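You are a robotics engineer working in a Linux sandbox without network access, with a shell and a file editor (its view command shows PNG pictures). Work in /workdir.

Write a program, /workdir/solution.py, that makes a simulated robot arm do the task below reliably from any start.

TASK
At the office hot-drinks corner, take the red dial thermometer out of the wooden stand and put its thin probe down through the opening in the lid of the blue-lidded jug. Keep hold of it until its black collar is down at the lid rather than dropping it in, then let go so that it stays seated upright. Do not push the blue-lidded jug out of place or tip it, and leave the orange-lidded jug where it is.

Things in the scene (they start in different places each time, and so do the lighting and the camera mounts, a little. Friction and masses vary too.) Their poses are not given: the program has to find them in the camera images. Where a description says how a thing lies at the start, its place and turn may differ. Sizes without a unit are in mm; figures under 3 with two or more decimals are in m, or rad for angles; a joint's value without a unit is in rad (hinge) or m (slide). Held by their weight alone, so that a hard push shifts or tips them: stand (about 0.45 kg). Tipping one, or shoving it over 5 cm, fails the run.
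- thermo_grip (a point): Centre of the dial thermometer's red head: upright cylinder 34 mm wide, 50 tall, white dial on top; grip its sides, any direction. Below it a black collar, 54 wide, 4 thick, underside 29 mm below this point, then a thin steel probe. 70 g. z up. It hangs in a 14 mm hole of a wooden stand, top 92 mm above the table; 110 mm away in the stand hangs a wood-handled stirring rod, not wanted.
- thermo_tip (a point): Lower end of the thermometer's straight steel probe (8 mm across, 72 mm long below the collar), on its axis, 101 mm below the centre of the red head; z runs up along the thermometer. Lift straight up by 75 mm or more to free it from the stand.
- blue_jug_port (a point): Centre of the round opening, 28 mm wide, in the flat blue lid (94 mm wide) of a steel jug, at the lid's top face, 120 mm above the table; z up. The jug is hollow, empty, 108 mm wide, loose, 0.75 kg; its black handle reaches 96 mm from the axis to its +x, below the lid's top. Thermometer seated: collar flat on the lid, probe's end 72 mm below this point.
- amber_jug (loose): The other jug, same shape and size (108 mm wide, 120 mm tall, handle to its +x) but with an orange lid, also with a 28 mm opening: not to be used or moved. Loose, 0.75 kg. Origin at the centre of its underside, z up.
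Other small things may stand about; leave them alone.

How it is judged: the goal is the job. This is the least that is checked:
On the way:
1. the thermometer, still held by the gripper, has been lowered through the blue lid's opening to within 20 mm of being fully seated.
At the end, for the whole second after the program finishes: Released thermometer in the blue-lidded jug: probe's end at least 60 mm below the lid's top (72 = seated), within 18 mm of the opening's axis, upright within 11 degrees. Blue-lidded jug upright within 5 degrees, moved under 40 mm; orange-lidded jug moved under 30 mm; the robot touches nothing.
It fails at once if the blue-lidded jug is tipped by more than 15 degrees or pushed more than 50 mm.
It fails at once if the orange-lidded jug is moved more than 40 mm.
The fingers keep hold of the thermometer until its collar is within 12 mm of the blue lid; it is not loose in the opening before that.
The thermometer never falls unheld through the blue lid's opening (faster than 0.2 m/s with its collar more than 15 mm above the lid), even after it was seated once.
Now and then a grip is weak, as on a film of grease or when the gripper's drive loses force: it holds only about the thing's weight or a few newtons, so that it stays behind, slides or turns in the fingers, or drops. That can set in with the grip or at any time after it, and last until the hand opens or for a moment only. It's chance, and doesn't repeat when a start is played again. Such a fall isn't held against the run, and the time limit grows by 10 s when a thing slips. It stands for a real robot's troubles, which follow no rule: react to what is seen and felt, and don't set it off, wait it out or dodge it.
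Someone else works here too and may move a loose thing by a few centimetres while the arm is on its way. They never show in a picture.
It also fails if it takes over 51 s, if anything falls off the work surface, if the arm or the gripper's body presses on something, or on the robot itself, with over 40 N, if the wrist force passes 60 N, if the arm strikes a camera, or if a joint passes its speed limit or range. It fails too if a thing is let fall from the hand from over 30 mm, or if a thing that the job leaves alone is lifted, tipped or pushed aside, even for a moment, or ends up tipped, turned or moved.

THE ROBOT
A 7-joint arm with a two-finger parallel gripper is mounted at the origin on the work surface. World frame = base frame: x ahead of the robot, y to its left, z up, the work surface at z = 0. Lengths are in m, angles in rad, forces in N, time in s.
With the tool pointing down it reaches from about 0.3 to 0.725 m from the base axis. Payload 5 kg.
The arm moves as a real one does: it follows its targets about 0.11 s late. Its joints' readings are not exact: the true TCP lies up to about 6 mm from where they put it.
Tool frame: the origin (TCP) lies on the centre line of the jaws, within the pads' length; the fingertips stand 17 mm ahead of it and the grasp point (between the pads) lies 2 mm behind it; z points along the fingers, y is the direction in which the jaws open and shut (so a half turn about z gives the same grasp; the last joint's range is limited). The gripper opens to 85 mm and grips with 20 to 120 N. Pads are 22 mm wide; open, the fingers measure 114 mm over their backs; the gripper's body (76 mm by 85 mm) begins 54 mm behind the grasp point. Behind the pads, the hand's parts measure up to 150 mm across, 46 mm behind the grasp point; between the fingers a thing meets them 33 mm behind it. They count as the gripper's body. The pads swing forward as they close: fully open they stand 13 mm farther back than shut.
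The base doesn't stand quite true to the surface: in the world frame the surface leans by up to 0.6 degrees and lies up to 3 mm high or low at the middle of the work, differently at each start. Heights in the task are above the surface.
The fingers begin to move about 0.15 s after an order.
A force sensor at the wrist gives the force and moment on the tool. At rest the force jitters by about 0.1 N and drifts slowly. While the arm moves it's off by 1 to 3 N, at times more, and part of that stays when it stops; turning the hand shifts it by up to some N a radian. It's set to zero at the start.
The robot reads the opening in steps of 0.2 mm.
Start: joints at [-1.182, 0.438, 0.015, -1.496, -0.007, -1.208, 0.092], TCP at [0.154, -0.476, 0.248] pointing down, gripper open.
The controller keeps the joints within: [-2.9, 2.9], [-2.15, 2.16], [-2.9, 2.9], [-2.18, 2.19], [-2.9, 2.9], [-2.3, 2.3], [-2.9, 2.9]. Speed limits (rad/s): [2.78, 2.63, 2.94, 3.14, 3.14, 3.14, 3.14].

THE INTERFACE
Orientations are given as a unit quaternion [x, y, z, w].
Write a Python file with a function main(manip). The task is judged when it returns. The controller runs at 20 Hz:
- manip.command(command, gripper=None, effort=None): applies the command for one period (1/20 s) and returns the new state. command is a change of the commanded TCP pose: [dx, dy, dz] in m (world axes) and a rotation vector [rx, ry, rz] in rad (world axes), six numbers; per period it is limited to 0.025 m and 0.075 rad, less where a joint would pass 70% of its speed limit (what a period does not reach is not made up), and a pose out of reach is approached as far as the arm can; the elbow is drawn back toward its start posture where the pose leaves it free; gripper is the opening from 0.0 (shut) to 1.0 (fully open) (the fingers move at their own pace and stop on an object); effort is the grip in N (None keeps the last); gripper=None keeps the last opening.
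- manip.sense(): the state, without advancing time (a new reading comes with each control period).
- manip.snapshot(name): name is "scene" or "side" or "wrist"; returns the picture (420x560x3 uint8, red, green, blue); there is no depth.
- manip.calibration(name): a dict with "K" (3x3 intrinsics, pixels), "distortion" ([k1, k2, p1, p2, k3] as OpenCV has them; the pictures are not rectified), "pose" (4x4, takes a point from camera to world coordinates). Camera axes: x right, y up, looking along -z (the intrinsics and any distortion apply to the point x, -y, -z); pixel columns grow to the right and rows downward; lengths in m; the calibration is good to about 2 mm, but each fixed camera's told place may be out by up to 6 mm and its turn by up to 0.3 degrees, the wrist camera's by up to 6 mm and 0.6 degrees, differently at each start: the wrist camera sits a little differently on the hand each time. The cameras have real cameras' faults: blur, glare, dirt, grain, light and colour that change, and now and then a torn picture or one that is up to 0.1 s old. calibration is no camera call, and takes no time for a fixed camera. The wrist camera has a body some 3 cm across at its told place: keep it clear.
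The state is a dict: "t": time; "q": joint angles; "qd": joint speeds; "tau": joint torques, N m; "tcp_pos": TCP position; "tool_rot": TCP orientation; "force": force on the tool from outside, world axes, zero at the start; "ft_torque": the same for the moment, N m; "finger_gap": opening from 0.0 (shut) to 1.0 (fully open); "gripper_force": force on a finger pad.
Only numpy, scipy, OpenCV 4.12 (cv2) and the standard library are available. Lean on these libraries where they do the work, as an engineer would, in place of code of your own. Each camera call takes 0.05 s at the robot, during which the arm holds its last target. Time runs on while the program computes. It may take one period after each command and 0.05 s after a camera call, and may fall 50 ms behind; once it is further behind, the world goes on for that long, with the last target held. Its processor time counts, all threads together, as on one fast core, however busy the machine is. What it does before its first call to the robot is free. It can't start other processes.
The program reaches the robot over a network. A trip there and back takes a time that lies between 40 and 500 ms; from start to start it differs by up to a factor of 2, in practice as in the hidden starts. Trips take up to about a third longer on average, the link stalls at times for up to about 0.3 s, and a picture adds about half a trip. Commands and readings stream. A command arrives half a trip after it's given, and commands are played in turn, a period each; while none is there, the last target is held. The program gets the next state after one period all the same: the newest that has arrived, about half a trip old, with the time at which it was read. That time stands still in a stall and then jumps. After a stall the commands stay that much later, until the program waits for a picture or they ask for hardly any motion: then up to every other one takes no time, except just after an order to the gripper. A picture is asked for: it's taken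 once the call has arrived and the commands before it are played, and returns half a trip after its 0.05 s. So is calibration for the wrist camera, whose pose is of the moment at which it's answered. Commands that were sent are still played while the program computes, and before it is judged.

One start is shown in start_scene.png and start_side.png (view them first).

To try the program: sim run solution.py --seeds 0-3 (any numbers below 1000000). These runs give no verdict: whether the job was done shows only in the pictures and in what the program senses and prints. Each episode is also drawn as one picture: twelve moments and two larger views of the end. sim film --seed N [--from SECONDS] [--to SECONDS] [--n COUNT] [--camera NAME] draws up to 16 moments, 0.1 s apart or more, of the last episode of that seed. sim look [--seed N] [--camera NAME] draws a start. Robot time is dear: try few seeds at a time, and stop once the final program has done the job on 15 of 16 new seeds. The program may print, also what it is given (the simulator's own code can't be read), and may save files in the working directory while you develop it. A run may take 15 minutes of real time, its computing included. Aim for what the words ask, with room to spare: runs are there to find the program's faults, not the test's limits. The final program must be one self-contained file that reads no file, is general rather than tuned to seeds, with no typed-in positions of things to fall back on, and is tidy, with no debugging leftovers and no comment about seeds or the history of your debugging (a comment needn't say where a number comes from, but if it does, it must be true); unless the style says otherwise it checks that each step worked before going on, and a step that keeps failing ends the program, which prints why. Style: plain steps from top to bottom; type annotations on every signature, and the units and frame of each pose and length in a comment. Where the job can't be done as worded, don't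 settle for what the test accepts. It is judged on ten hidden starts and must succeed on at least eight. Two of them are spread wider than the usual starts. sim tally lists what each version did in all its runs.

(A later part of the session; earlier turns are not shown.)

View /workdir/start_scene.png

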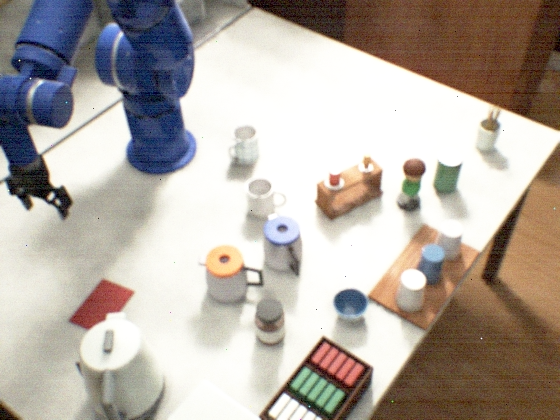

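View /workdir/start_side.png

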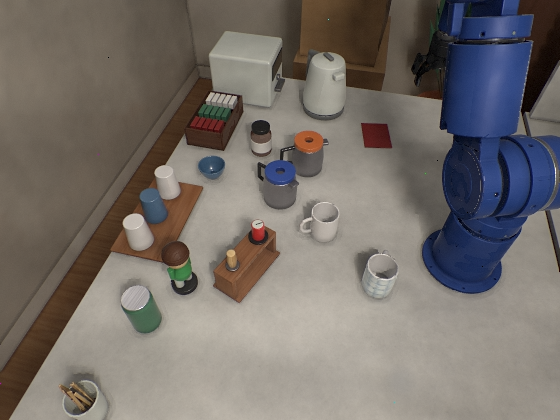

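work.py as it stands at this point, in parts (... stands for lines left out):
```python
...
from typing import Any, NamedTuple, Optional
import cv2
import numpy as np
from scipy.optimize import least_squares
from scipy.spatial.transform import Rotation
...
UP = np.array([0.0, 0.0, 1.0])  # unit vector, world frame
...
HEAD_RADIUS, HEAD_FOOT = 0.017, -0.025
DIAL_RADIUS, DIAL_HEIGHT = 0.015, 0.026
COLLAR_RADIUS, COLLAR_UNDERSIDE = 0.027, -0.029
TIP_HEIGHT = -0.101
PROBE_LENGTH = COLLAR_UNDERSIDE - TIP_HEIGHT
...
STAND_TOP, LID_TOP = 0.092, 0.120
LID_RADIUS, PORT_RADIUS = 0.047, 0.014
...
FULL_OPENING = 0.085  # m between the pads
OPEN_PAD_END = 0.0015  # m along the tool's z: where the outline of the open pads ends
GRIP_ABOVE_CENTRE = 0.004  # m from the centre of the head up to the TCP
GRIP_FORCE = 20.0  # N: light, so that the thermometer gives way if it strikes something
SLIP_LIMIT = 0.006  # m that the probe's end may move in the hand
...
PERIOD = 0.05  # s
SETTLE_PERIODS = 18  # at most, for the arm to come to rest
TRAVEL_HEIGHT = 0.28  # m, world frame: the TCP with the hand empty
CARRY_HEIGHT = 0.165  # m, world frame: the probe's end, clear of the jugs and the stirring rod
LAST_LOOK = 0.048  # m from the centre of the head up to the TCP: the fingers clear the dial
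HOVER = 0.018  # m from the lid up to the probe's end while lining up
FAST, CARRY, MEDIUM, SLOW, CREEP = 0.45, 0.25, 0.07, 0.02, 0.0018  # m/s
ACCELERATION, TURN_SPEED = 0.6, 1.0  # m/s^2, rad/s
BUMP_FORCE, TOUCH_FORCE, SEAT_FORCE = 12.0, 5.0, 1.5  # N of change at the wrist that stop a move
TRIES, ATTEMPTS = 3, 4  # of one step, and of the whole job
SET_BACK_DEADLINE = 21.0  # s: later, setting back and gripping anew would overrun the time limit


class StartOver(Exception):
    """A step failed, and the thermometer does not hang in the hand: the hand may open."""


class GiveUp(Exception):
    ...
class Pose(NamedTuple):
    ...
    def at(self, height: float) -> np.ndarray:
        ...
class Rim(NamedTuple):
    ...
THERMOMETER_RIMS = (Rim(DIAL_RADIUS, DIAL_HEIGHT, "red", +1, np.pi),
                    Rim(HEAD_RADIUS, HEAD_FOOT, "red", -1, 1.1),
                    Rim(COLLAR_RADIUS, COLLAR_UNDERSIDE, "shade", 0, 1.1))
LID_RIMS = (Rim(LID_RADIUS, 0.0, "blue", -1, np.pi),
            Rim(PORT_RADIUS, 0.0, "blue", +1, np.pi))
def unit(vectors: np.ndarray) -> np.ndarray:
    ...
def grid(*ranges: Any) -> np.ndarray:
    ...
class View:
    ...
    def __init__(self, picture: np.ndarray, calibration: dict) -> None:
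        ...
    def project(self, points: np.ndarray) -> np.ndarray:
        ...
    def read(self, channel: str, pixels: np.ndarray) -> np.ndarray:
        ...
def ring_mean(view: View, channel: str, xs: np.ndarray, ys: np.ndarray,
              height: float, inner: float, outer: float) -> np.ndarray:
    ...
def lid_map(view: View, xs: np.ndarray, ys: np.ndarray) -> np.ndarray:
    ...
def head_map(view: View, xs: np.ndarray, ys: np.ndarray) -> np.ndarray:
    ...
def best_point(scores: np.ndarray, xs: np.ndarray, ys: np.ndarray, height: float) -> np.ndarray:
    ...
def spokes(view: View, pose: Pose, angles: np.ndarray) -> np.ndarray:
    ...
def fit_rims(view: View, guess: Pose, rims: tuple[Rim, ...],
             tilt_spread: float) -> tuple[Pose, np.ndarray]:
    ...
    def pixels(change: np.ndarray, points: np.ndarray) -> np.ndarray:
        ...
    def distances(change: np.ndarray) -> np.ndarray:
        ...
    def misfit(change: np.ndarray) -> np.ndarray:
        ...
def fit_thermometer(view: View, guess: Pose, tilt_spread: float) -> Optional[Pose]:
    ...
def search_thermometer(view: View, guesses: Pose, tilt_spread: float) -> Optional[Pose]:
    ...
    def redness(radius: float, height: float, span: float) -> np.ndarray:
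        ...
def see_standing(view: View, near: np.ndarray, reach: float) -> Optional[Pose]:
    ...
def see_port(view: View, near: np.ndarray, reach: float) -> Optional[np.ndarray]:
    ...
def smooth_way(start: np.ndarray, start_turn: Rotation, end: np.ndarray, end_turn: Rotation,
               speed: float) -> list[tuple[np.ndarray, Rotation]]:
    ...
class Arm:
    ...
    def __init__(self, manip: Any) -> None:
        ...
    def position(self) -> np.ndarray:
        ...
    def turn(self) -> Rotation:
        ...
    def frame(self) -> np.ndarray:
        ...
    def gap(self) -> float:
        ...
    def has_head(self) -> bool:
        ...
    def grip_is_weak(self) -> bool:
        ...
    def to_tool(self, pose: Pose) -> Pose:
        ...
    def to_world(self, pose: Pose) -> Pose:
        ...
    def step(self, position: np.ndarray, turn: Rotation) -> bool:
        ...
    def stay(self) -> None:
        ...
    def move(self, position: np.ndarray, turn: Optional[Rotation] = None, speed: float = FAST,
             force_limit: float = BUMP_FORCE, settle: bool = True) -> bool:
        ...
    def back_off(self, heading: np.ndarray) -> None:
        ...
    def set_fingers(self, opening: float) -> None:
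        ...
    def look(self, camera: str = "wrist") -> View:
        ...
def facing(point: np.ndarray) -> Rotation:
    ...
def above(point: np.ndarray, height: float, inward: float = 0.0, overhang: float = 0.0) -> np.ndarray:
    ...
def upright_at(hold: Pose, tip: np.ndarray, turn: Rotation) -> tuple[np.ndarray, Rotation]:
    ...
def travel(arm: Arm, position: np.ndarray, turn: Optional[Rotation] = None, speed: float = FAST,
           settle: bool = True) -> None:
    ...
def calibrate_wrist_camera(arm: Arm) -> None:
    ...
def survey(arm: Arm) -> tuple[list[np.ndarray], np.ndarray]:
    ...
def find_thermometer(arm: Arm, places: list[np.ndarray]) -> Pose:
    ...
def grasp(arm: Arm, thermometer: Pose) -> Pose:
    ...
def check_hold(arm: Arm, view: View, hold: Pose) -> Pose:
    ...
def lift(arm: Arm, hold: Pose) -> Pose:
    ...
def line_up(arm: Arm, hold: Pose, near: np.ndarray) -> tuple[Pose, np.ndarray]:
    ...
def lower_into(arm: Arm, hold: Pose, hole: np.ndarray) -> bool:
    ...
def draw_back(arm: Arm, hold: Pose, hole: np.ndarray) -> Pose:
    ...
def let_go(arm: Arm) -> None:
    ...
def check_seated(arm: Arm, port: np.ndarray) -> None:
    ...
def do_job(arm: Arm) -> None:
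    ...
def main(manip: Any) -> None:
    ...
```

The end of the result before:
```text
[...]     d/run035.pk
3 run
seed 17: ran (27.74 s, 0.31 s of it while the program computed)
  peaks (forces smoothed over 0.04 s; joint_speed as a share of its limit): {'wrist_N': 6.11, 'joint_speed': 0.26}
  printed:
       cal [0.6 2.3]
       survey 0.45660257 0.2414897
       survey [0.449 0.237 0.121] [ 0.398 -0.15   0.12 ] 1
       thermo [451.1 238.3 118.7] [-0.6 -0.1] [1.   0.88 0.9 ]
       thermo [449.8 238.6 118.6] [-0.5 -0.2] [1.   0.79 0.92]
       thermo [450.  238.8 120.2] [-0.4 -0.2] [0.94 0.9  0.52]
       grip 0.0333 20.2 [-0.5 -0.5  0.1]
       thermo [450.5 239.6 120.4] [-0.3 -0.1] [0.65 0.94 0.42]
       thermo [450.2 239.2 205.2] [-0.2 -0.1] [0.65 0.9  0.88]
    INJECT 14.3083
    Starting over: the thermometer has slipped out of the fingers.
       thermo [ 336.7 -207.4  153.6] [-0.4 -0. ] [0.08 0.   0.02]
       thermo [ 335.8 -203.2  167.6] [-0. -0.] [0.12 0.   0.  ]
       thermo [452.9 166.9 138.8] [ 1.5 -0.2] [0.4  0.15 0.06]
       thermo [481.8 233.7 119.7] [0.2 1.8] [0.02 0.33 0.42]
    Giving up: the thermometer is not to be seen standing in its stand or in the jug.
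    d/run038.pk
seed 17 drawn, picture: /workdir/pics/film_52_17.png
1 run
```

```bash
cd /workdir; sed -i 's/SET_BACK_DEADLINE = 21.0/SET_BACK_DEADLINE = 18.0/' work.py; grep -v '#DBG' work.py > solution.py; python3 -m pyflakes solution.py 2>&1 | head; awk 'length>104' solution.py; sed -n '/- moving/,$p' solution.py
```

```text
# ---------------------------------------------------------------------------- moving

def smooth_way(start: np.ndarray, start_turn: Rotation, end: np.ndarray, end_turn: Rotation,
               speed: float) -> list[tuple[np.ndarray, Rotation]]:
    """Tool poses (m, world frame), one a period, at up to `speed` (m/s), curving round the base."""
    first, last = (np.array([np.hypot(x, y), np.arctan2(y, x), z]) for x, y, z in (start, end))
    length = np.linalg.norm((last - first) * [1, max(first[0], last[0]), 1])  # m
    twist = (end_turn * start_turn.inv()).as_rotvec()  # rad, world axes
    cruise = max(length / speed, np.linalg.norm(twist) / TURN_SPEED, PERIOD)  # s
    ramp = np.hanning(int(length / cruise / ACCELERATION / PERIOD) + 5)[1:-1]
    shares = np.cumsum(np.convolve(np.ones(int(np.ceil(cruise / PERIOD))), ramp))
    shares = shares[:, None] / shares[-1]
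    radius, bearing, z = (first + shares * (last - first)).T  # m, rad, m
    return list(zip(np.c_[radius * np.cos(bearing), radius * np.sin(bearing), z],
                    Rotation.from_rotvec(shares * twist) * start_turn))


class Arm:
    """The robot, with the pose it was last told to take."""

    def __init__(self, manip: Any) -> None:
        self.manip = manip
        self.state = manip.sense()
        self.target = self.position  # m, world frame
        self.target_turn = self.turn  # tool frame to world frame
        self.gripping = False
        self.lens = manip.calibration("wrist")
        self.mount = np.linalg.inv(self.frame) @ self.lens["pose"]  # m, camera frame to tool frame

    @property
    def position(self) -> np.ndarray:
        """The TCP as read (m, world frame)."""
        return np.array(self.state["tcp_pos"])

    @property
    def turn(self) -> Rotation:
        """The tool's orientation as read (tool frame to world frame)."""
        return Rotation.from_quat(self.state["tool_rot"])

    @property
    def frame(self) -> np.ndarray:
        """The tool's pose as read (m, tool frame to world frame)."""
        return np.block([[self.turn.as_matrix(), self.position[:, None]], [np.zeros(3), 1.0]])

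    @property
    def gap(self) -> float:
        """The opening between the pads (m)."""
        return self.state["finger_gap"] * FULL_OPENING

    def has_head(self) -> bool:
        """Whether the pads are as far apart as the thermometer's head keeps them."""
        return abs(self.gap - 2 * HEAD_RADIUS) < 0.006

    def grip_is_weak(self) -> bool:
        """Whether the pads press much less than they were told to."""
        return self.state["gripper_force"] < 0.7 * GRIP_FORCE

    def to_tool(self, pose: Pose) -> Pose:
        """A pose (m) in the world frame, given in the tool frame."""
        return Pose(*(self.turn.inv().apply(v) for v in (pose.centre - self.position, pose.axis)))

    def to_world(self, pose: Pose) -> Pose:
        """A pose (m) in the tool frame, given in the world frame."""
        return Pose(self.position + self.turn.apply(pose.centre), self.turn.apply(pose.axis))

    def step(self, position: np.ndarray, turn: Rotation) -> bool:
        """Command a nearby pose (m, world frame) for one period; True if a new reading came."""
        change = np.concatenate([position - self.target, (turn * self.target_turn.inv()).as_rotvec()])
        before = self.state["t"]
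        self.state = self.manip.command(change)
        self.target, self.target_turn = position, turn
        return self.state["t"] > before

    def stay(self) -> None:
        """Hold the pose until a new reading comes, which takes longer when the link stalls."""
        for _ in range(20):
            if self.step(self.target, self.target_turn):
                return

    def move(self, position: np.ndarray, turn: Optional[Rotation] = None, speed: float = FAST,
             force_limit: float = BUMP_FORCE, settle: bool = True) -> bool:
        """Go to a pose (m, world frame) at up to `speed` (m/s), and come to rest if `settle`.

        Backs off and returns False if the wrist force changes by `force_limit` (N).
        """
        heading = unit(position - self.target)  # world axes
        rest_force = self.state["force"]  # N, world axes
        turn = self.target_turn if turn is None else turn
        way = smooth_way(self.target, self.target_turn, position, turn, speed)
        track = []  # m, world frame: the TCP since the end of the way was commanded
        for i in range(len(way) + (SETTLE_PERIODS if settle else 0)):
            arriving = i >= len(way) - 1
            if not self.step(*way[min(i, len(way) - 1)]) and (speed <= MEDIUM or arriving):
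                self.stay()
            if self.gripping and not self.has_head():
                if heading[2] < -0.9:  # the shut fingers must not come down on the dial
                    self.back_off(heading)
                raise StartOver("the thermometer has slipped out of the fingers")
            if np.linalg.norm(self.state["force"] - rest_force) > force_limit:
                self.back_off(heading)
                return False
            if arriving:
                track.append(self.position)
            if (len(track) > 5 and np.ptp(track[-3:], axis=0).max() < 0.0006
                    and np.linalg.norm(self.position - self.target) < 0.002):
                break
        if settle and np.linalg.norm(self.position - self.target) > 0.006:
            self.target = self.position  # out of reach: the controller has stopped short
        return True

    def back_off(self, heading: np.ndarray) -> None:
        """Take the load off a contact met along `heading` (unit vector, world frame)."""
        back = max((self.target - self.position) @ heading, 0.0) + 0.002  # m
        while back > 0:
            self.step(self.target - min(back, 0.02) * heading, self.target_turn)
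            back -= 0.02
        for _ in range(4):
            self.stay()

    def set_fingers(self, opening: float) -> None:
        """Move the fingers to an opening (m); wait until they get there or stop on something."""
        self.gripping = False
        self.state = self.manip.command(np.zeros(6), gripper=opening / FULL_OPENING, effort=GRIP_FORCE)
        gaps = [self.gap]  # m
        while abs(self.gap - opening) > 0.003 and len(gaps) < 40:
            self.stay()
            gaps.append(self.gap)
            if abs(gaps[-1] - gaps[0]) > 0.002 and np.ptp(gaps[-5:]) < 0.0005:
                return

    def look(self, camera: str = "wrist") -> View:
        """Take a picture; for the wrist camera the arm has to be at rest."""
        picture = self.manip.snapshot(camera)
        self.state = self.manip.sense()
        if camera == "wrist":
            return View(picture, {**self.lens, "pose": self.frame @ self.mount})
        return View(picture, self.manip.calibration(camera))


def facing(point: np.ndarray) -> Rotation:
    """The tool pointing down over a point (m, world frame), its camera away from the base."""
    return Rotation.from_euler("xz", [np.pi, np.arctan2(point[1], point[0])])


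def above(point: np.ndarray, height: float, inward: float = 0.0, overhang: float = 0.0) -> np.ndarray:
    """The place at `height` over a point, `inward` toward the base (all in m, world frame).

    It is drawn in further if the TCP, `overhang` (m) higher still, would be out of reach.
    """
    reach = np.interp(height + overhang, [0.15, 0.25, 0.35], [0.745, 0.715, 0.67])  # m from the base
    return np.append(unit(point[:2]) * min(np.linalg.norm(point[:2]) - inward, reach), height)


def upright_at(hold: Pose, tip: np.ndarray, turn: Rotation) -> tuple[np.ndarray, Rotation]:
    """The tool pose near `turn` that has the probe upright with its end at `tip` (m, world frame).

    Here and below, a hold is the thermometer's pose in the tool frame (m).
    """
    turn = Rotation.align_vectors(UP, turn.apply(hold.axis))[0] * turn
    return tip - turn.apply(hold.at(TIP_HEIGHT)), turn


def travel(arm: Arm, position: np.ndarray, turn: Optional[Rotation] = None, speed: float = FAST,
           settle: bool = True) -> None:
    """Go to a pose (m, world frame) at `speed` (m/s), along a way that should be free."""
    if not arm.move(position, turn, speed, settle=settle):
        failure = GiveUp if arm.gripping and arm.has_head() else StartOver
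        raise failure("the hand met something on its way")


# ---------------------------------------------------------------------------- the steps

def calibrate_wrist_camera(arm: Arm) -> None:
    """Correct the camera's place along the tool's y and z, from where it sees the open pads."""
    ys = np.arange(0.028, 0.057, 0.00025)  # m, tool frame: outward across a pad's inner edge
    for _ in range(TRIES):
        view, edges = arm.look(), []
        for side in (-1, 1):
            points = grid(np.linspace(-0.005, 0.005, 11), side * ys, [OPEN_PAD_END])  # m, tool frame
            pixels = view.project(arm.position + arm.turn.apply(points)).reshape(11, -1, 2)
            shade = view.read("shade", pixels).mean(axis=0)
            fall = shade[:-6] - shade[6:]
            first = np.argmax(fall > 0.25 * fall.max())  # a glossy pad has stronger edges further out
            edges.append(side * ys[3:-3][first + fall[first:first + 6].argmax()])
        camera = arm.mount[1:3, 3]  # m, the tool's y and z
        sight = (np.array([np.mean(edges), OPEN_PAD_END]) - camera) * arm.gap / (edges[1] - edges[0])
        corrected = np.array([0.0, OPEN_PAD_END]) - sight
        if np.linalg.norm(corrected - camera) < 0.010:
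            arm.mount[1:3, 3] = corrected
            return
    print("The pads do not show clearly: using the wrist camera's told place.")


def survey(arm: Arm) -> tuple[list[np.ndarray], np.ndarray]:
    """Rough places (m, world frame) of the head, the likeliest first, and of the lid's opening."""
    xs, ys = np.arange(0.2, 0.8, 0.003), np.arange(-0.6, 0.68, 0.003)  # m, the table within reach
    for _ in range(TRIES):
        side, scene = arm.look("side"), arm.look("scene")
        heads, lids = head_map(side, xs, ys), lid_map(side, xs, ys)
        if heads.max() > 0.05 and lids.max() > 0.06:
            break
    else:
        raise GiveUp("the side camera does not show both the thermometer and the blue lid")
    # The scene camera is blurred and prone to glare, so it only adds weight.
    slack = np.ones((15, 15), np.uint8)
    heads *= 0.15 + cv2.dilate(head_map(scene, xs, ys), slack)
    lids *= 0.25 + cv2.dilate(lid_map(scene, xs, ys), slack)
    places, least = [], 0.3 * heads.max()
    while heads.max() > least and len(places) < TRIES:
        places.append(best_point(heads, xs, ys, STAND_TOP - COLLAR_UNDERSIDE))
        heads[np.hypot(xs[:, None] - places[-1][0], ys - places[-1][1]) < 0.08] = 0
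    return places, best_point(lids, xs, ys, LID_TOP)


def find_thermometer(arm: Arm, places: list[np.ndarray]) -> Pose:
    """Find the thermometer standing with its head near one of the places (m, world frame)."""
    for near in places:
        if np.linalg.norm(near[:2] - arm.target[:2]) > 0.05:
            travel(arm, above(arm.target, TRAVEL_HEIGHT), settle=False)
            travel(arm, above(near, TRAVEL_HEIGHT), facing(near), settle=False)
        first_height = np.clip(arm.target[2], near[2] + LAST_LOOK, near[2] + 0.09)  # m, world frame
        for height, inward in ((first_height, 0.0), (near[2] + 0.12, 0.02)):
            travel(arm, above(near, height, inward), facing(near))
            pose = see_standing(arm.look(), near, 0.08)
            if pose:
                return pose
    raise GiveUp("the thermometer is not to be seen standing in its stand or in the jug")


def grasp(arm: Arm, thermometer: Pose) -> Pose:
    """Grip the head of the standing thermometer (m, world frame); returns the hold."""
    for _ in range(TRIES):
        # The last look is from just above the dial, as the stand may have been moved meanwhile.
        head = thermometer.centre
        travel(arm, head + LAST_LOOK * UP, facing(head))
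        seen = see_standing(arm.look(), head, 0.06)
        thermometer = seen or thermometer
        if seen and np.linalg.norm(seen.centre - head) < 0.006:
            break
    else:
        raise StartOver("the thermometer is not to be seen under the hand")
    travel(arm, thermometer.centre + GRIP_ABOVE_CENTRE * UP, speed=MEDIUM)
    seen = fit_thermometer(arm.look(), thermometer, 0.01) or see_standing(arm.look(), head, 0.02)
    if not seen or np.linalg.norm(seen.centre[:2] - arm.position[:2]) > 0.006:
        raise StartOver("the thermometer is not between the fingers")
    for _ in range(TRIES):
        arm.set_fingers(0.0)
        hold = check_hold(arm, arm.look(), arm.to_tool(seen))
        if not arm.grip_is_weak():
            arm.gripping = True
            return hold
        print("The grip is weak: opening and closing again.")
        arm.set_fingers(FULL_OPENING)
    raise StartOver("the fingers get no firm grip on the head")


def check_hold(arm: Arm, view: View, hold: Pose) -> Pose:
    """Measure the hold anew (m, tool frame), `hold` being the last one known."""
    for attempt in range(TRIES):
        if attempt:
            view = arm.look()
        if not arm.has_head():
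            raise StartOver("the thermometer has slipped out of the fingers")
        pose = fit_thermometer(view, arm.to_world(hold), 0.1)
        if not pose:
            # Between the pads it can only slide along the tool's x and z, and turn about its y.
            x, z, tilt = grid(np.arange(-0.02, 0.021, 0.002), np.arange(-0.012, 0.045, 0.0025),
                              np.arange(-0.9, 0.91, 0.075)).T  # m, m, rad
            holds = Pose(np.c_[x, 0 * x, z], np.c_[np.sin(tilt), 0 * x, -np.cos(tilt)])
            pose = search_thermometer(view, arm.to_world(holds), 0.1)
        if pose:
            return arm.to_tool(pose)
    print("The thermometer is felt but not seen in the fingers: going by its last known pose.")
    return hold


def lift(arm: Arm, hold: Pose) -> Pose:
    """Draw the gripped thermometer straight out of its hole; returns the hold (m, tool frame)."""
    hole = arm.to_world(hold).at(COLLAR_UNDERSIDE)  # m, world frame
    top = arm.target + (PROBE_LENGTH + 0.012) * UP  # m, world frame
    # Closing may press the collar down, so the force is watched only once that load is off.
    arm.move(arm.target + 0.004 * UP, speed=SLOW, force_limit=np.inf)
    if arm.grip_is_weak():
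        arm.move(arm.target - 0.003 * UP, speed=SLOW, force_limit=TOUCH_FORCE)
        raise StartOver("the grip has gone weak")
    if not arm.move(top, speed=MEDIUM):
        lower_into(arm, hold, hole)
        raise StartOver("the thermometer caught on being lifted")
    now = check_hold(arm, arm.look(), hold)
    if np.linalg.norm(now.at(TIP_HEIGHT) - hold.at(TIP_HEIGHT)) > SLIP_LIMIT or arm.grip_is_weak():
        if arm.state["t"] < SET_BACK_DEADLINE and lower_into(arm, now, hole):
            raise StartOver("the grip was weak, so the thermometer has been set back")
        print("The grip is weak, but the thermometer cannot be set back: carrying on.")
        now = draw_back(arm, now, hole)
    return now


def line_up(arm: Arm, hold: Pose, near: np.ndarray) -> tuple[Pose, np.ndarray]:
    """Carry the probe's end to just over the blue lid's opening, which is near a point.

    Returns the hold (m, tool frame) and the opening (m, world frame, as is `near`).
    """
    tip = arm.to_world(hold).at(TIP_HEIGHT)  # m, world frame
    clear = above(tip, CARRY_HEIGHT, overhang=-TIP_HEIGHT)
    travel(arm, *upright_at(hold, clear, facing(tip)), speed=2 * MEDIUM, settle=False)
    tip = above(near, CARRY_HEIGHT, 0.03, -TIP_HEIGHT)  # from here the collar does not hide the lid
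    misses = 0
    for _ in range(3 * TRIES):
        travel(arm, *upright_at(hold, tip, facing(near)), speed=CARRY)
        view = arm.look()
        hold = check_hold(arm, view, hold)
        port = see_port(view, near, 0.07 + 0.02 * misses)
        near = near if port is None else port
        thermometer = arm.to_world(hold)
        miss = thermometer.at(TIP_HEIGHT) - near - HOVER * UP  # m, world axes
        over = np.linalg.norm(miss[:2]) < 0.004 and abs(miss[2]) < 0.006 and thermometer.axis[2] > 0.998
        # If glare hides the lid from right above it twice, the look just before has to do.
        if over and (port is not None or misses):
            return hold, near
        if port is None:
            misses += 1
            tip = above(near, CARRY_HEIGHT + 0.015 * misses, 0.04 + 0.025 * misses, -TIP_HEIGHT)
        else:
            tip = port + HOVER * UP
    raise GiveUp("the probe could not be lined up with the blue lid's opening")


def lower_into(arm: Arm, hold: Pose, hole: np.ndarray) -> bool:
    """Lower the probe into a hole (m, world frame) until the collar is down; False if blocked."""
    near_seat = PROBE_LENGTH - 0.005  # m of the probe in the hole
    inside = hole[2] - arm.to_world(hold).at(TIP_HEIGHT)[2]  # m of the probe in the hole
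    for depth, speed in ((-0.008, SLOW), (0.008, SLOW), (near_seat - 0.01, MEDIUM), (near_seat, SLOW)):
        pose = upright_at(hold, hole - depth * UP, arm.target_turn)
        if depth > inside and not arm.move(*pose, speed, TOUCH_FORCE, settle=depth == near_seat):
            break
    for attempt in range(TRIES):
        hold = check_hold(arm, arm.look(), hold)
        gap = arm.to_world(hold).at(COLLAR_UNDERSIDE)[2] - hole[2]  # m under the collar
        if gap > 0.015:
            return False
        if attempt and gap < 0.005:  # down, though a weak grip gave way before any load was felt
            return True
        touched = not arm.move(arm.target - max(gap + 0.002, 0.0) * UP, None, CREEP, SEAT_FORCE)
        if touched and arm.to_world(hold).at(COLLAR_UNDERSIDE)[2] - hole[2] < 0.0045:
            return True
    return False


def draw_back(arm: Arm, hold: Pose, hole: np.ndarray) -> Pose:
    """Raise the probe's end clear of a hole (m, world frame); returns the hold (m, tool frame)."""
    hold = check_hold(arm, arm.look(), hold)
    rise = hole[2] + HOVER - arm.to_world(hold).at(TIP_HEIGHT)[2]  # m
    if not arm.move(arm.target + max(rise, 0.0) * UP, speed=MEDIUM, force_limit=2.5 * BUMP_FORCE):
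        raise GiveUp("the probe is stuck")
    return check_hold(arm, arm.look(), hold)


def let_go(arm: Arm) -> None:
    """Open the fingers and draw them up, clear of the thermometer's head."""
    arm.set_fingers(FULL_OPENING)
    if arm.gap < FULL_OPENING - 0.02:
        raise GiveUp("the fingers do not open")
    arm.move(above(arm.target, min(arm.target[2] + 0.05, TRAVEL_HEIGHT)), speed=2 * MEDIUM,
             force_limit=2.5 * BUMP_FORCE)


def check_seated(arm: Arm, port: np.ndarray) -> None:
    """Check that the thermometer stands on the blue lid, in its opening (m, world frame)."""
    for _ in range(TRIES):
        pose = see_standing(arm.look(), port - COLLAR_UNDERSIDE * UP, 0.03)
        if pose:
            miss = pose.at(COLLAR_UNDERSIDE) - port  # m, world axes
            if np.linalg.norm(miss[:2]) < PORT_RADIUS and abs(miss[2]) < 0.008:
                return
    raise StartOver("the thermometer does not stand seated on the blue lid")


def do_job(arm: Arm) -> None:
    """The job's steps; after a slip they start over from where the thermometer then stands."""
    calibrate_wrist_camera(arm)
    places, port = survey(arm)  # m, world frame
    for _ in range(ATTEMPTS):
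        try:
            thermometer = find_thermometer(arm, places)
            places = [thermometer.centre]
            hold = grasp(arm, thermometer)
            hold = lift(arm, hold)
            for _ in range(TRIES):
                places = [port - COLLAR_UNDERSIDE * UP, thermometer.centre]
                hold, port = line_up(arm, hold, port)
                if lower_into(arm, hold, port):
                    break
                print("The probe met something: drawing back to line it up again.")
                hold = draw_back(arm, hold, port)
            else:
                raise GiveUp("the probe does not go down through the opening")
            let_go(arm)
            check_seated(arm, port)
            return
        except StartOver as failure:
            print(f"Starting over: {failure}.")
            let_go(arm)
    raise GiveUp(f"the job failed {ATTEMPTS} times")


def main(manip: Any) -> None:
    """Do the job and say how it went."""
    try:
        do_job(Arm(manip))
        print("The thermometer is seated in the blue-lidded jug.")
    except GiveUp as failure:
        print(f"Giving up: {failure}.")
```

```bash
cd /workdir; python3 - <<'E'
s=open('work.py').read()
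a='''        lower_into(arm, hold, hole)
        raise StartOver("the thermometer caught on being lifted")'''
assert a in s
s=s.replace(a,'''        failure = StartOver if lower_into(arm, hold, hole) else GiveUp
        raise failure("the thermometer caught on being lifted")''')
open('work.py','w').write(s)
E
grep -v '#DBG' work.py > solution.py
cat > t8.py <<'E'
from solution import *
import pickle,glob,time
rng=np.random.default_rng(0);E=[]
for f in sorted(glob.glob('d/run0[23]?.pk'))[3:15]:
    log,pics=pickle.load(open(f,'rb'));_,c,s=log[0]
    for p in pics:
        if p[2] is not None or not .35<p[3]['finger_gap']<.42: continue
        class M:
            sense=lambda _:s
            calibration=lambda _,n:c
            snapshot=lambda _,n:pics[0][1]
        m=M();a=Arm(m);calibrate_wrist_camera(a);m.sense=lambda:p[3];m.snapshot=lambda n:p[1];v=a.look()
        ref=check_hold(a,v,Pose(np.array([0,-.0008,.004]),-UP))
        for k in range(3):
            t=rng.uniform(-.35,.35)*rng.choice([0,.3,1]);t0=time.time()
            h=check_hold(a,v,Pose(np.array([rng.uniform(-.004,.004),-.0008,rng.uniform(-.025,.01)]),np.array([np.sin(t),0,-np.cos(t)])))
            E.append((np.linalg.norm(h.at(TIP_HEIGHT)-ref.at(TIP_HEIGHT))*1e3,time.time()-t0))
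E=np.array(E);print(len(E),np.sort(E[:,0])[-12:].round(1),E[:,1].max())
E
python3 t8.py
cat > inj_e.txt <<'E'

_g=grasp;_fa=facing
GRIP_ABOVE_CENTRE=.02
def grasp(arm,t):
    global facing
    facing=lambda p:_fa(p)*Rotation.from_euler('y',TILT)
    try: return _g(arm,t)
    finally: facing=_fa
E
for T in 0.3 -0.3; do (cat work.py; sed "s/TILT/$T/" inj_e.txt; cat wrap.txt) > a.py; sim run a.py --seeds 44 | grep -vE "thermo \[|survey"; done
```

```text
192 [ 0.6  0.8  0.9  0.9  1.1  1.1  1.3  1.3  1.5  2.1  2.8 19.1] 0.20064282417297363
seed 44: ran (29.36 s, 0.19 s of it while the program computed)
  peaks (forces smoothed over 0.04 s; joint_speed as a share of its limit): {'wrist_N': 8.44, 'joint_speed': 0.53}
  printed:
       cal [3.5 2.3]
       grip 0.0331 20.0 [-1.4 -0.7  3.2]
       hold 9.7 [-5.8 -0.6 20.2] [17.2 -1. ] 0.0331 20.0
       hold 12.0 [-5.8 -0.6 20.3] [17.1 -0.9] 0.0331 19.9
       hold 16.0 [-5.7 -0.6 20.1] [17.2 -0.9] 0.0331 20.0
       port [ 590.4 -171.8  113.3] [0.71 0.75]
       miss [-30.7   6.4  34. ]
       hold 17.7 [-5.8 -0.7 20.3] [17.2 -0.9] 0.0331 20.0
       port [ 589.9 -171.9  115.3] [0.56 0.19]
       miss [ 0.8 -0.4  0.6]
       hold 19.1 [-5.7 -0.6 20.1] [17.2 -0.9] 0.0331 20.0
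       port [ 590.6 -172.1  113.4] [0.92 1.  ]
       miss [-62.   18.1  50.5]
       hold 20.6 [-5.8 -0.6 20.2] [17.2 -1. ] 0.0331 20.0
       port [ 593.6 -173.2   74.5] [0.12 0.19]
       miss [-0.3 -0.1 -1.5]
       hold 24.4 [-5.9 -0.7 20.4] [17.2 -0.9] 0.0331 20.0
       gap 5.1 [-0.4  0.1 -0.7]
       bump [-1.   0.1  1. ] [ 589.6 -173.2  167. ]
       seated [-0.8 -0.5  2.6]
    The thermometer is seated in the blue-lidded jug.
    d/run039.pk
seed 44 drawn, picture: /workdir/pics/film_53_44.png
1 run
seed 44: ran (25.83 s, 0.12 s of it while the program computed)
  peaks (forces smoothed over 0.04 s; joint_speed as a share of its limit): {'wrist_N': 16.56, 'joint_speed': 0.34}
  printed:
       cal [3.5 2.3]
       grip 0.0331 21.2 [-4.6 -0.8 14.4]
       hold 9.6 [ 6.6 -0.5 19.4] [-16.4  -0.7] 0.0331 21.2
       hold 12.0 [ 6.4 -0.6 20.2] [-16.6  -0.8] 0.0331 20.1
       hold 15.8 [ 5.9 -0.7 20.6] [-16.3  -0.7] 0.0331 20.0
       port [ 590.3 -171.4  114.1] [0.96 1.  ]
       miss [-30.6   6.4  30.7]
       hold 16.8 [ 6.2 -0.9 20.5] [-16.6  -0.2] 0.0331 20.0
       port [ 590.4 -170.8  114.4] [0.77 0.79]
       miss [ 2.2 -0.9 -0.8]
       hold 20.5 [ 5.6 -0.9 21.2] [-16.2  -0.5] 0.0331 20.1
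       gap 4.8 [-0.2 -0.2 -0.6]
       bump [0.7 0.9 5.1] [ 590.2 -172.   167.1]
       seated [-0.3 -0.3  1.7]
    The thermometer is seated in the blue-lidded jug.
    d/run040.pk
seed 44 drawn, picture: /workdir/pics/film_54_44.png
1 run
```

```bash
cd /workdir; python3 - <<'E'
s=open('work.py').read()
a='''        pose = fit_thermometer(view, arm.to_world(hold), 0.1)
        if not pose:
'''
assert a in s
s=s.replace(a,'''        expected = arm.to_world(hold)
        pose = fit_thermometer(view, expected, 0.1)
        if not pose or np.linalg.norm(pose.at(TIP_HEIGHT) - expected.at(TIP_HEIGHT)) > SLIP_LIMIT / 2:
''').replace("pose = search_thermometer(view, arm.to_world(holds), 0.1)","pose = search_thermometer(view, arm.to_world(holds), 0.1) or pose")
open('work.py','w').write(s)
E
grep -v '#DBG' work.py > solution.py; python3 t8.py; sim run solution.py --seeds 100-107 | grep -v printed:
```

```text
192 [0.4 0.4 0.4 0.5 0.5 0.5 0.6 0.6 0.6 0.8 0.8 0.8] 0.17388296127319336
seed 100: ran (26.98 s, 0.07 s of it while the program computed)
  peaks (forces smoothed over 0.04 s; joint_speed as a share of its limit): {'wrist_N': 10.03, 'joint_speed': 0.24}
    The thermometer is seated in the blue-lidded jug.
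seed 101: ran (29.92 s, 0.13 s of it while the program computed)
  peaks (forces smoothed over 0.04 s; joint_speed as a share of its limit): {'wrist_N': 18.45, 'joint_speed': 0.25}
    The thermometer is seated in the blue-lidded jug.
seed 102: ran (30.88 s, 0.41 s of it while the program computed)
  peaks (forces smoothed over 0.04 s; joint_speed as a share of its limit): {'wrist_N': 9.32, 'joint_speed': 0.25}
    The grip is weak: opening and closing again.
    The grip is weak: opening and closing again.
    The thermometer is seated in the blue-lidded jug.
seed 103: ran (26.07 s, 0.07 s of it while the program computed)
  peaks (forces smoothed over 0.04 s; joint_speed as a share of its limit): {'wrist_N': 10.7, 'joint_speed': 0.23}
    The thermometer is seated in the blue-lidded jug.
seed 104: ran (25.68 s, 0.12 s of it while the program computed)
  peaks (forces smoothed over 0.04 s; joint_speed as a share of its limit): {'wrist_N': 14.44, 'joint_speed': 0.25}
    The thermometer is seated in the blue-lidded jug.
seed 105: ran (31.16 s, 0.25 s of it while the program computed)
  peaks (forces smoothed over 0.04 s; joint_speed as a share of its limit): {'wrist_N': 24.6, 'joint_speed': 0.24}
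    The thermometer is seated in the blue-lidded jug.
seed 106: ran (27.16 s, 0.2 s of it while the program computed)
  peaks (forces smoothed over 0.04 s; joint_speed as a share of its limit): {'wrist_N': 11.09, 'joint_speed': 0.24}
    The thermometer is seated in the blue-lidded jug.
seed 107: ran (28.82 s, 0.15 s of it while the program computed)
  peaks (forces smoothed over 0.04 s; joint_speed as a share of its limit): {'wrist_N': 9.25, 'joint_speed': 0.27}
    The thermometer is seated in the blue-lidded jug.
seed 100 drawn, picture: /workdir/pics/film_62_100.png
seed 101 drawn, picture: /workdir/pics/film_62_101.png
seed 102 drawn, picture: /workdir/pics/film_62_102.png
seed 103 drawn, picture: /workdir/pics/film_62_103.png
seed 104 drawn, picture: /workdir/pics/film_62_104.png
seed 105 drawn, picture: /workdir/pics/film_62_105.png
seed 106 drawn, picture: /workdir/pics/film_62_106.png
seed 107 drawn, picture: /workdir/pics/film_62_107.png
8 run
```

```bash
cd /workdir; sim run solution.py --seeds 108-115 | grep -vE "printed:|drawn"; python3 - <<'E'
import cv2,glob,numpy as np
for n,r in (('m.png',range(100,108)),('m2.png',range(108,116))):
    I=[]
    for s in r:
        im=cv2.imread(sorted(glob.glob(f'pics/film_*_{s}.png'))[-1])
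        L=cv2.resize(np.vstack([im[0:225,0:300],im[450:675,900:1200]]),None,fx=1,fy=1)
        I.append(cv2.resize(np.hstack([L,im[675:]]),None,fx=.66,fy=.66,interpolation=cv2.INTER_AREA))
    cv2.imwrite(n,np.vstack([np.hstack(I[i:i+2]) for i in range(0,8,2)]))
E
```

View /workdir/m.png

View /workdir/m2.png

```text
seed 108: ran (29.06 s, 0.1 s of it while the program computed)
  peaks (forces smoothed over 0.04 s; joint_speed as a share of its limit): {'wrist_N': 23.33, 'joint_speed': 0.24}
    The thermometer is seated in the blue-lidded jug.
seed 109: ran (28.8 s, 0.08 s of it while the program computed)
  peaks (forces smoothed over 0.04 s; joint_speed as a share of its limit): {'wrist_N': 7.84, 'joint_speed': 0.24}
    The thermometer is seated in the blue-lidded jug.
seed 110: ran (28.42 s, 0.19 s of it while the program computed)
  peaks (forces smoothed over 0.04 s; joint_speed as a share of its limit): {'wrist_N': 8.83, 'joint_speed': 0.24}
    The thermometer is seated in the blue-lidded jug.
seed 111: ran (25.84 s, 0.13 s of it while the program computed)
  peaks (forces smoothed over 0.04 s; joint_speed as a share of its limit): {'wrist_N': 17.02, 'joint_speed': 0.25}
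    The thermometer is seated in the blue-lidded jug.
seed 112: ran (27.67 s, 0.17 s of it while the program computed)
  peaks (forces smoothed over 0.04 s; joint_speed as a share of its limit): {'wrist_N': 9.38, 'joint_speed': 0.23}
    The thermometer is seated in the blue-lidded jug.
seed 113: ran (24.77 s, 0.07 s of it while the program computed)
  peaks (forces smoothed over 0.04 s; joint_speed as a share of its limit): {'wrist_N': 11.32, 'joint_speed': 0.25}
    The thermometer is seated in the blue-lidded jug.
seed 114: ran (28.42 s, 0.25 s of it while the program computed)
  peaks (forces smoothed over 0.04 s; joint_speed as a share of its limit): {'wrist_N': 7.42, 'joint_speed': 0.25}
    The thermometer is seated in the blue-lidded jug.
seed 115: ran (25.48 s, 0.28 s of it while the program computed)
  peaks (forces smoothed over 0.04 s; joint_speed as a share of its limit): {'wrist_N': 9.36, 'joint_speed': 0.24}
    The thermometer is seated in the blue-lidded jug.
8 run
```

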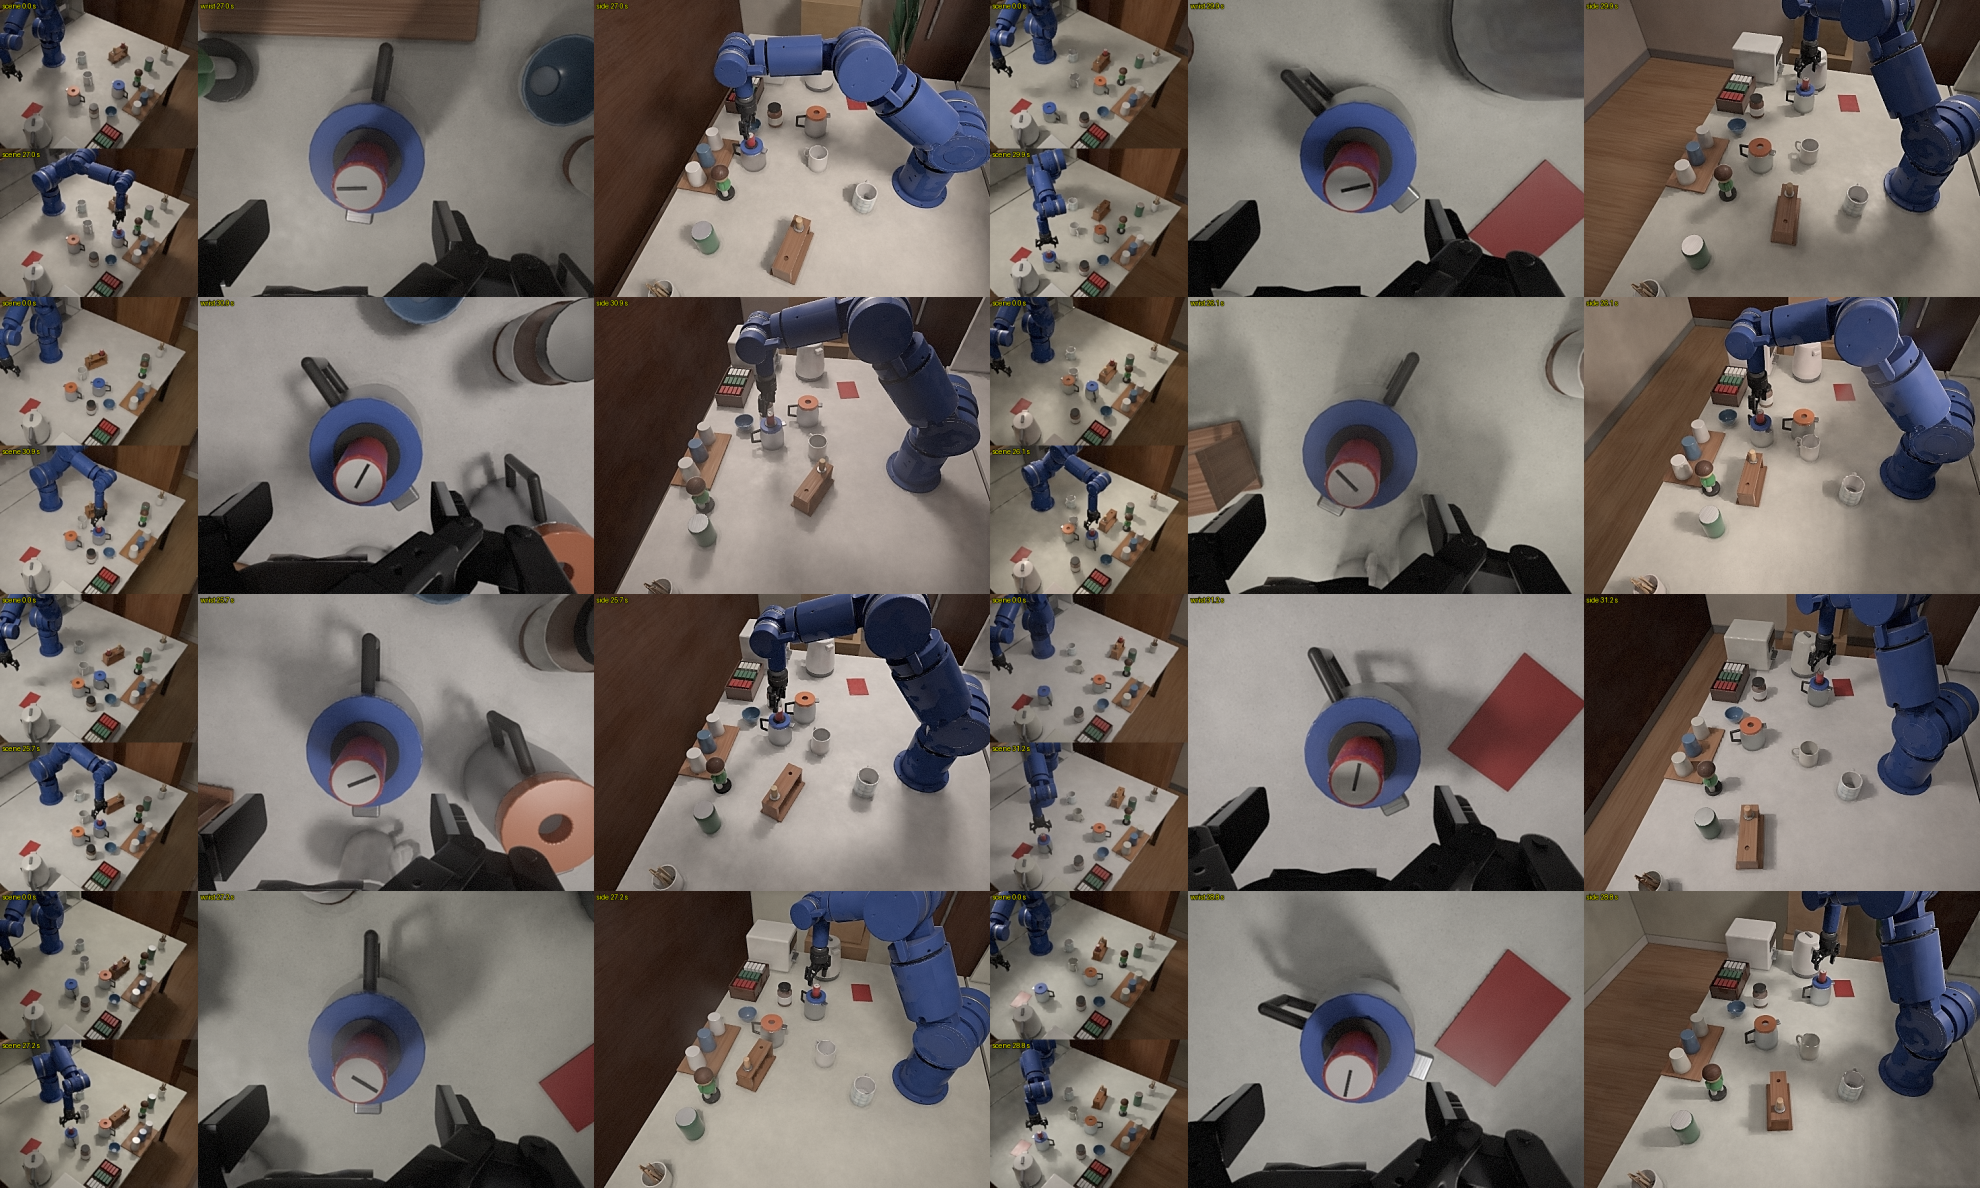

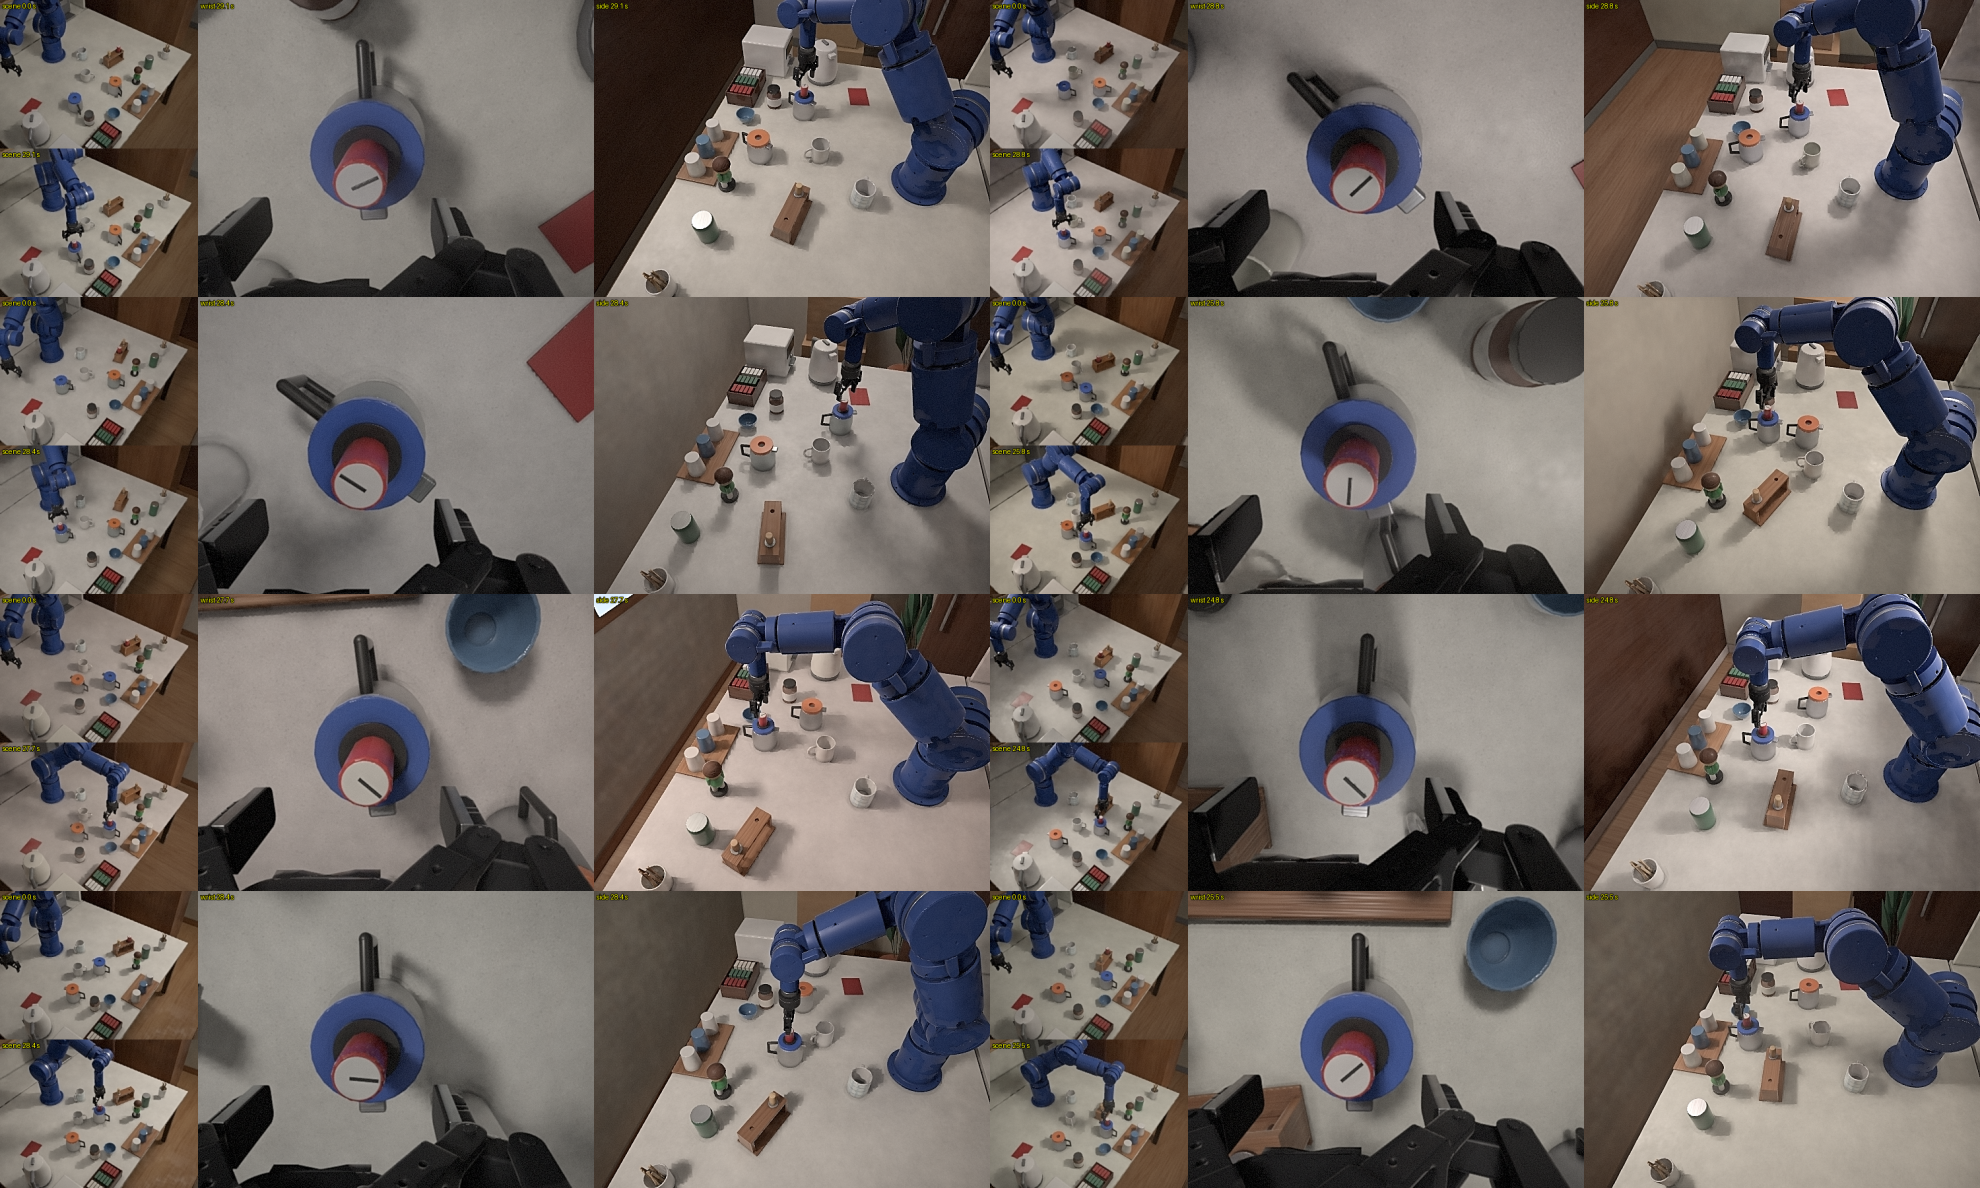

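```bash
cd /workdir; mkdir -p dev; mv a.py b.py c.py dev.py probe.py lib.py vis.py ctl.py work.py t?.py lg.py show.py summ.py *.txt m.png m2.png d dev/; rm -rf __pycache__; grep -nE "DBG|seed|open\(|pickle" solution.py; grep -c "print(" solution.py; wc -l solution.py; ls; sim tally | tail -25
```

```text
8
670 solution.py
dev
pics
solution.py
start_scene.png
start_side.png
versions 1-4: 18 runs
version 5, dev.py: 8 runs, on seeds 9-16; peak wrist force 54 N, highest fall 1 mm, largest shift of a thing to be left alone 18 mm
version 6, dev.py: 6 runs, on seeds 11,15,17-20; peak wrist force 31 N, highest fall 0 mm, largest shift of a thing to be left alone 0 mm
version 7, a.py: 1 runs, on seeds 11; peak wrist force 26 N, highest fall 0 mm, largest shift of a thing to be left alone 0 mm
version 8, b.py: 1 runs, on seeds 21; peak wrist force 13 N, highest fall 30 mm, largest shift of a thing to be left alone 0 mm
version 9, c.py: 1 runs, on seeds 22; peak wrist force 64 N, highest fall 32 mm, largest shift of a thing to be left alone 0 mm
version 10, c.py: 1 runs, on seeds 22; peak wrist force 12 N, highest fall 30 mm, largest shift of a thing to be left alone 0 mm
version 11, dev.py: 12 runs, on seeds 30-41; peak wrist force 38 N, highest fall 0 mm, largest shift of a thing to be left alone 0 mm
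version 12, a.py: 3 runs, on seeds 8,42-43; peak wrist force 25 N, highest fall 0 mm, largest shift of a thing to be left alone 2 mm
version 13, b.py: 1 runs, on seeds 17; peak wrist force 6 N, highest fall 116 mm, largest shift of a thing to be left alone 1 mm
version 14, a.py: 1 runs, on seeds 44; peak wrist force 8 N, highest fall 0 mm, largest shift of a thing to be left alone 0 mm
version 15, a.py: 1 runs, on seeds 44; peak wrist force 17 N, highest fall 0 mm, largest shift of a thing to be left alone 0 mm
version 16, solution.py as it stands: 16 runs, on seeds 100-115; peak wrist force 25 N, highest fall 0 mm, largest shift of a thing to be left alone 1 mm
```

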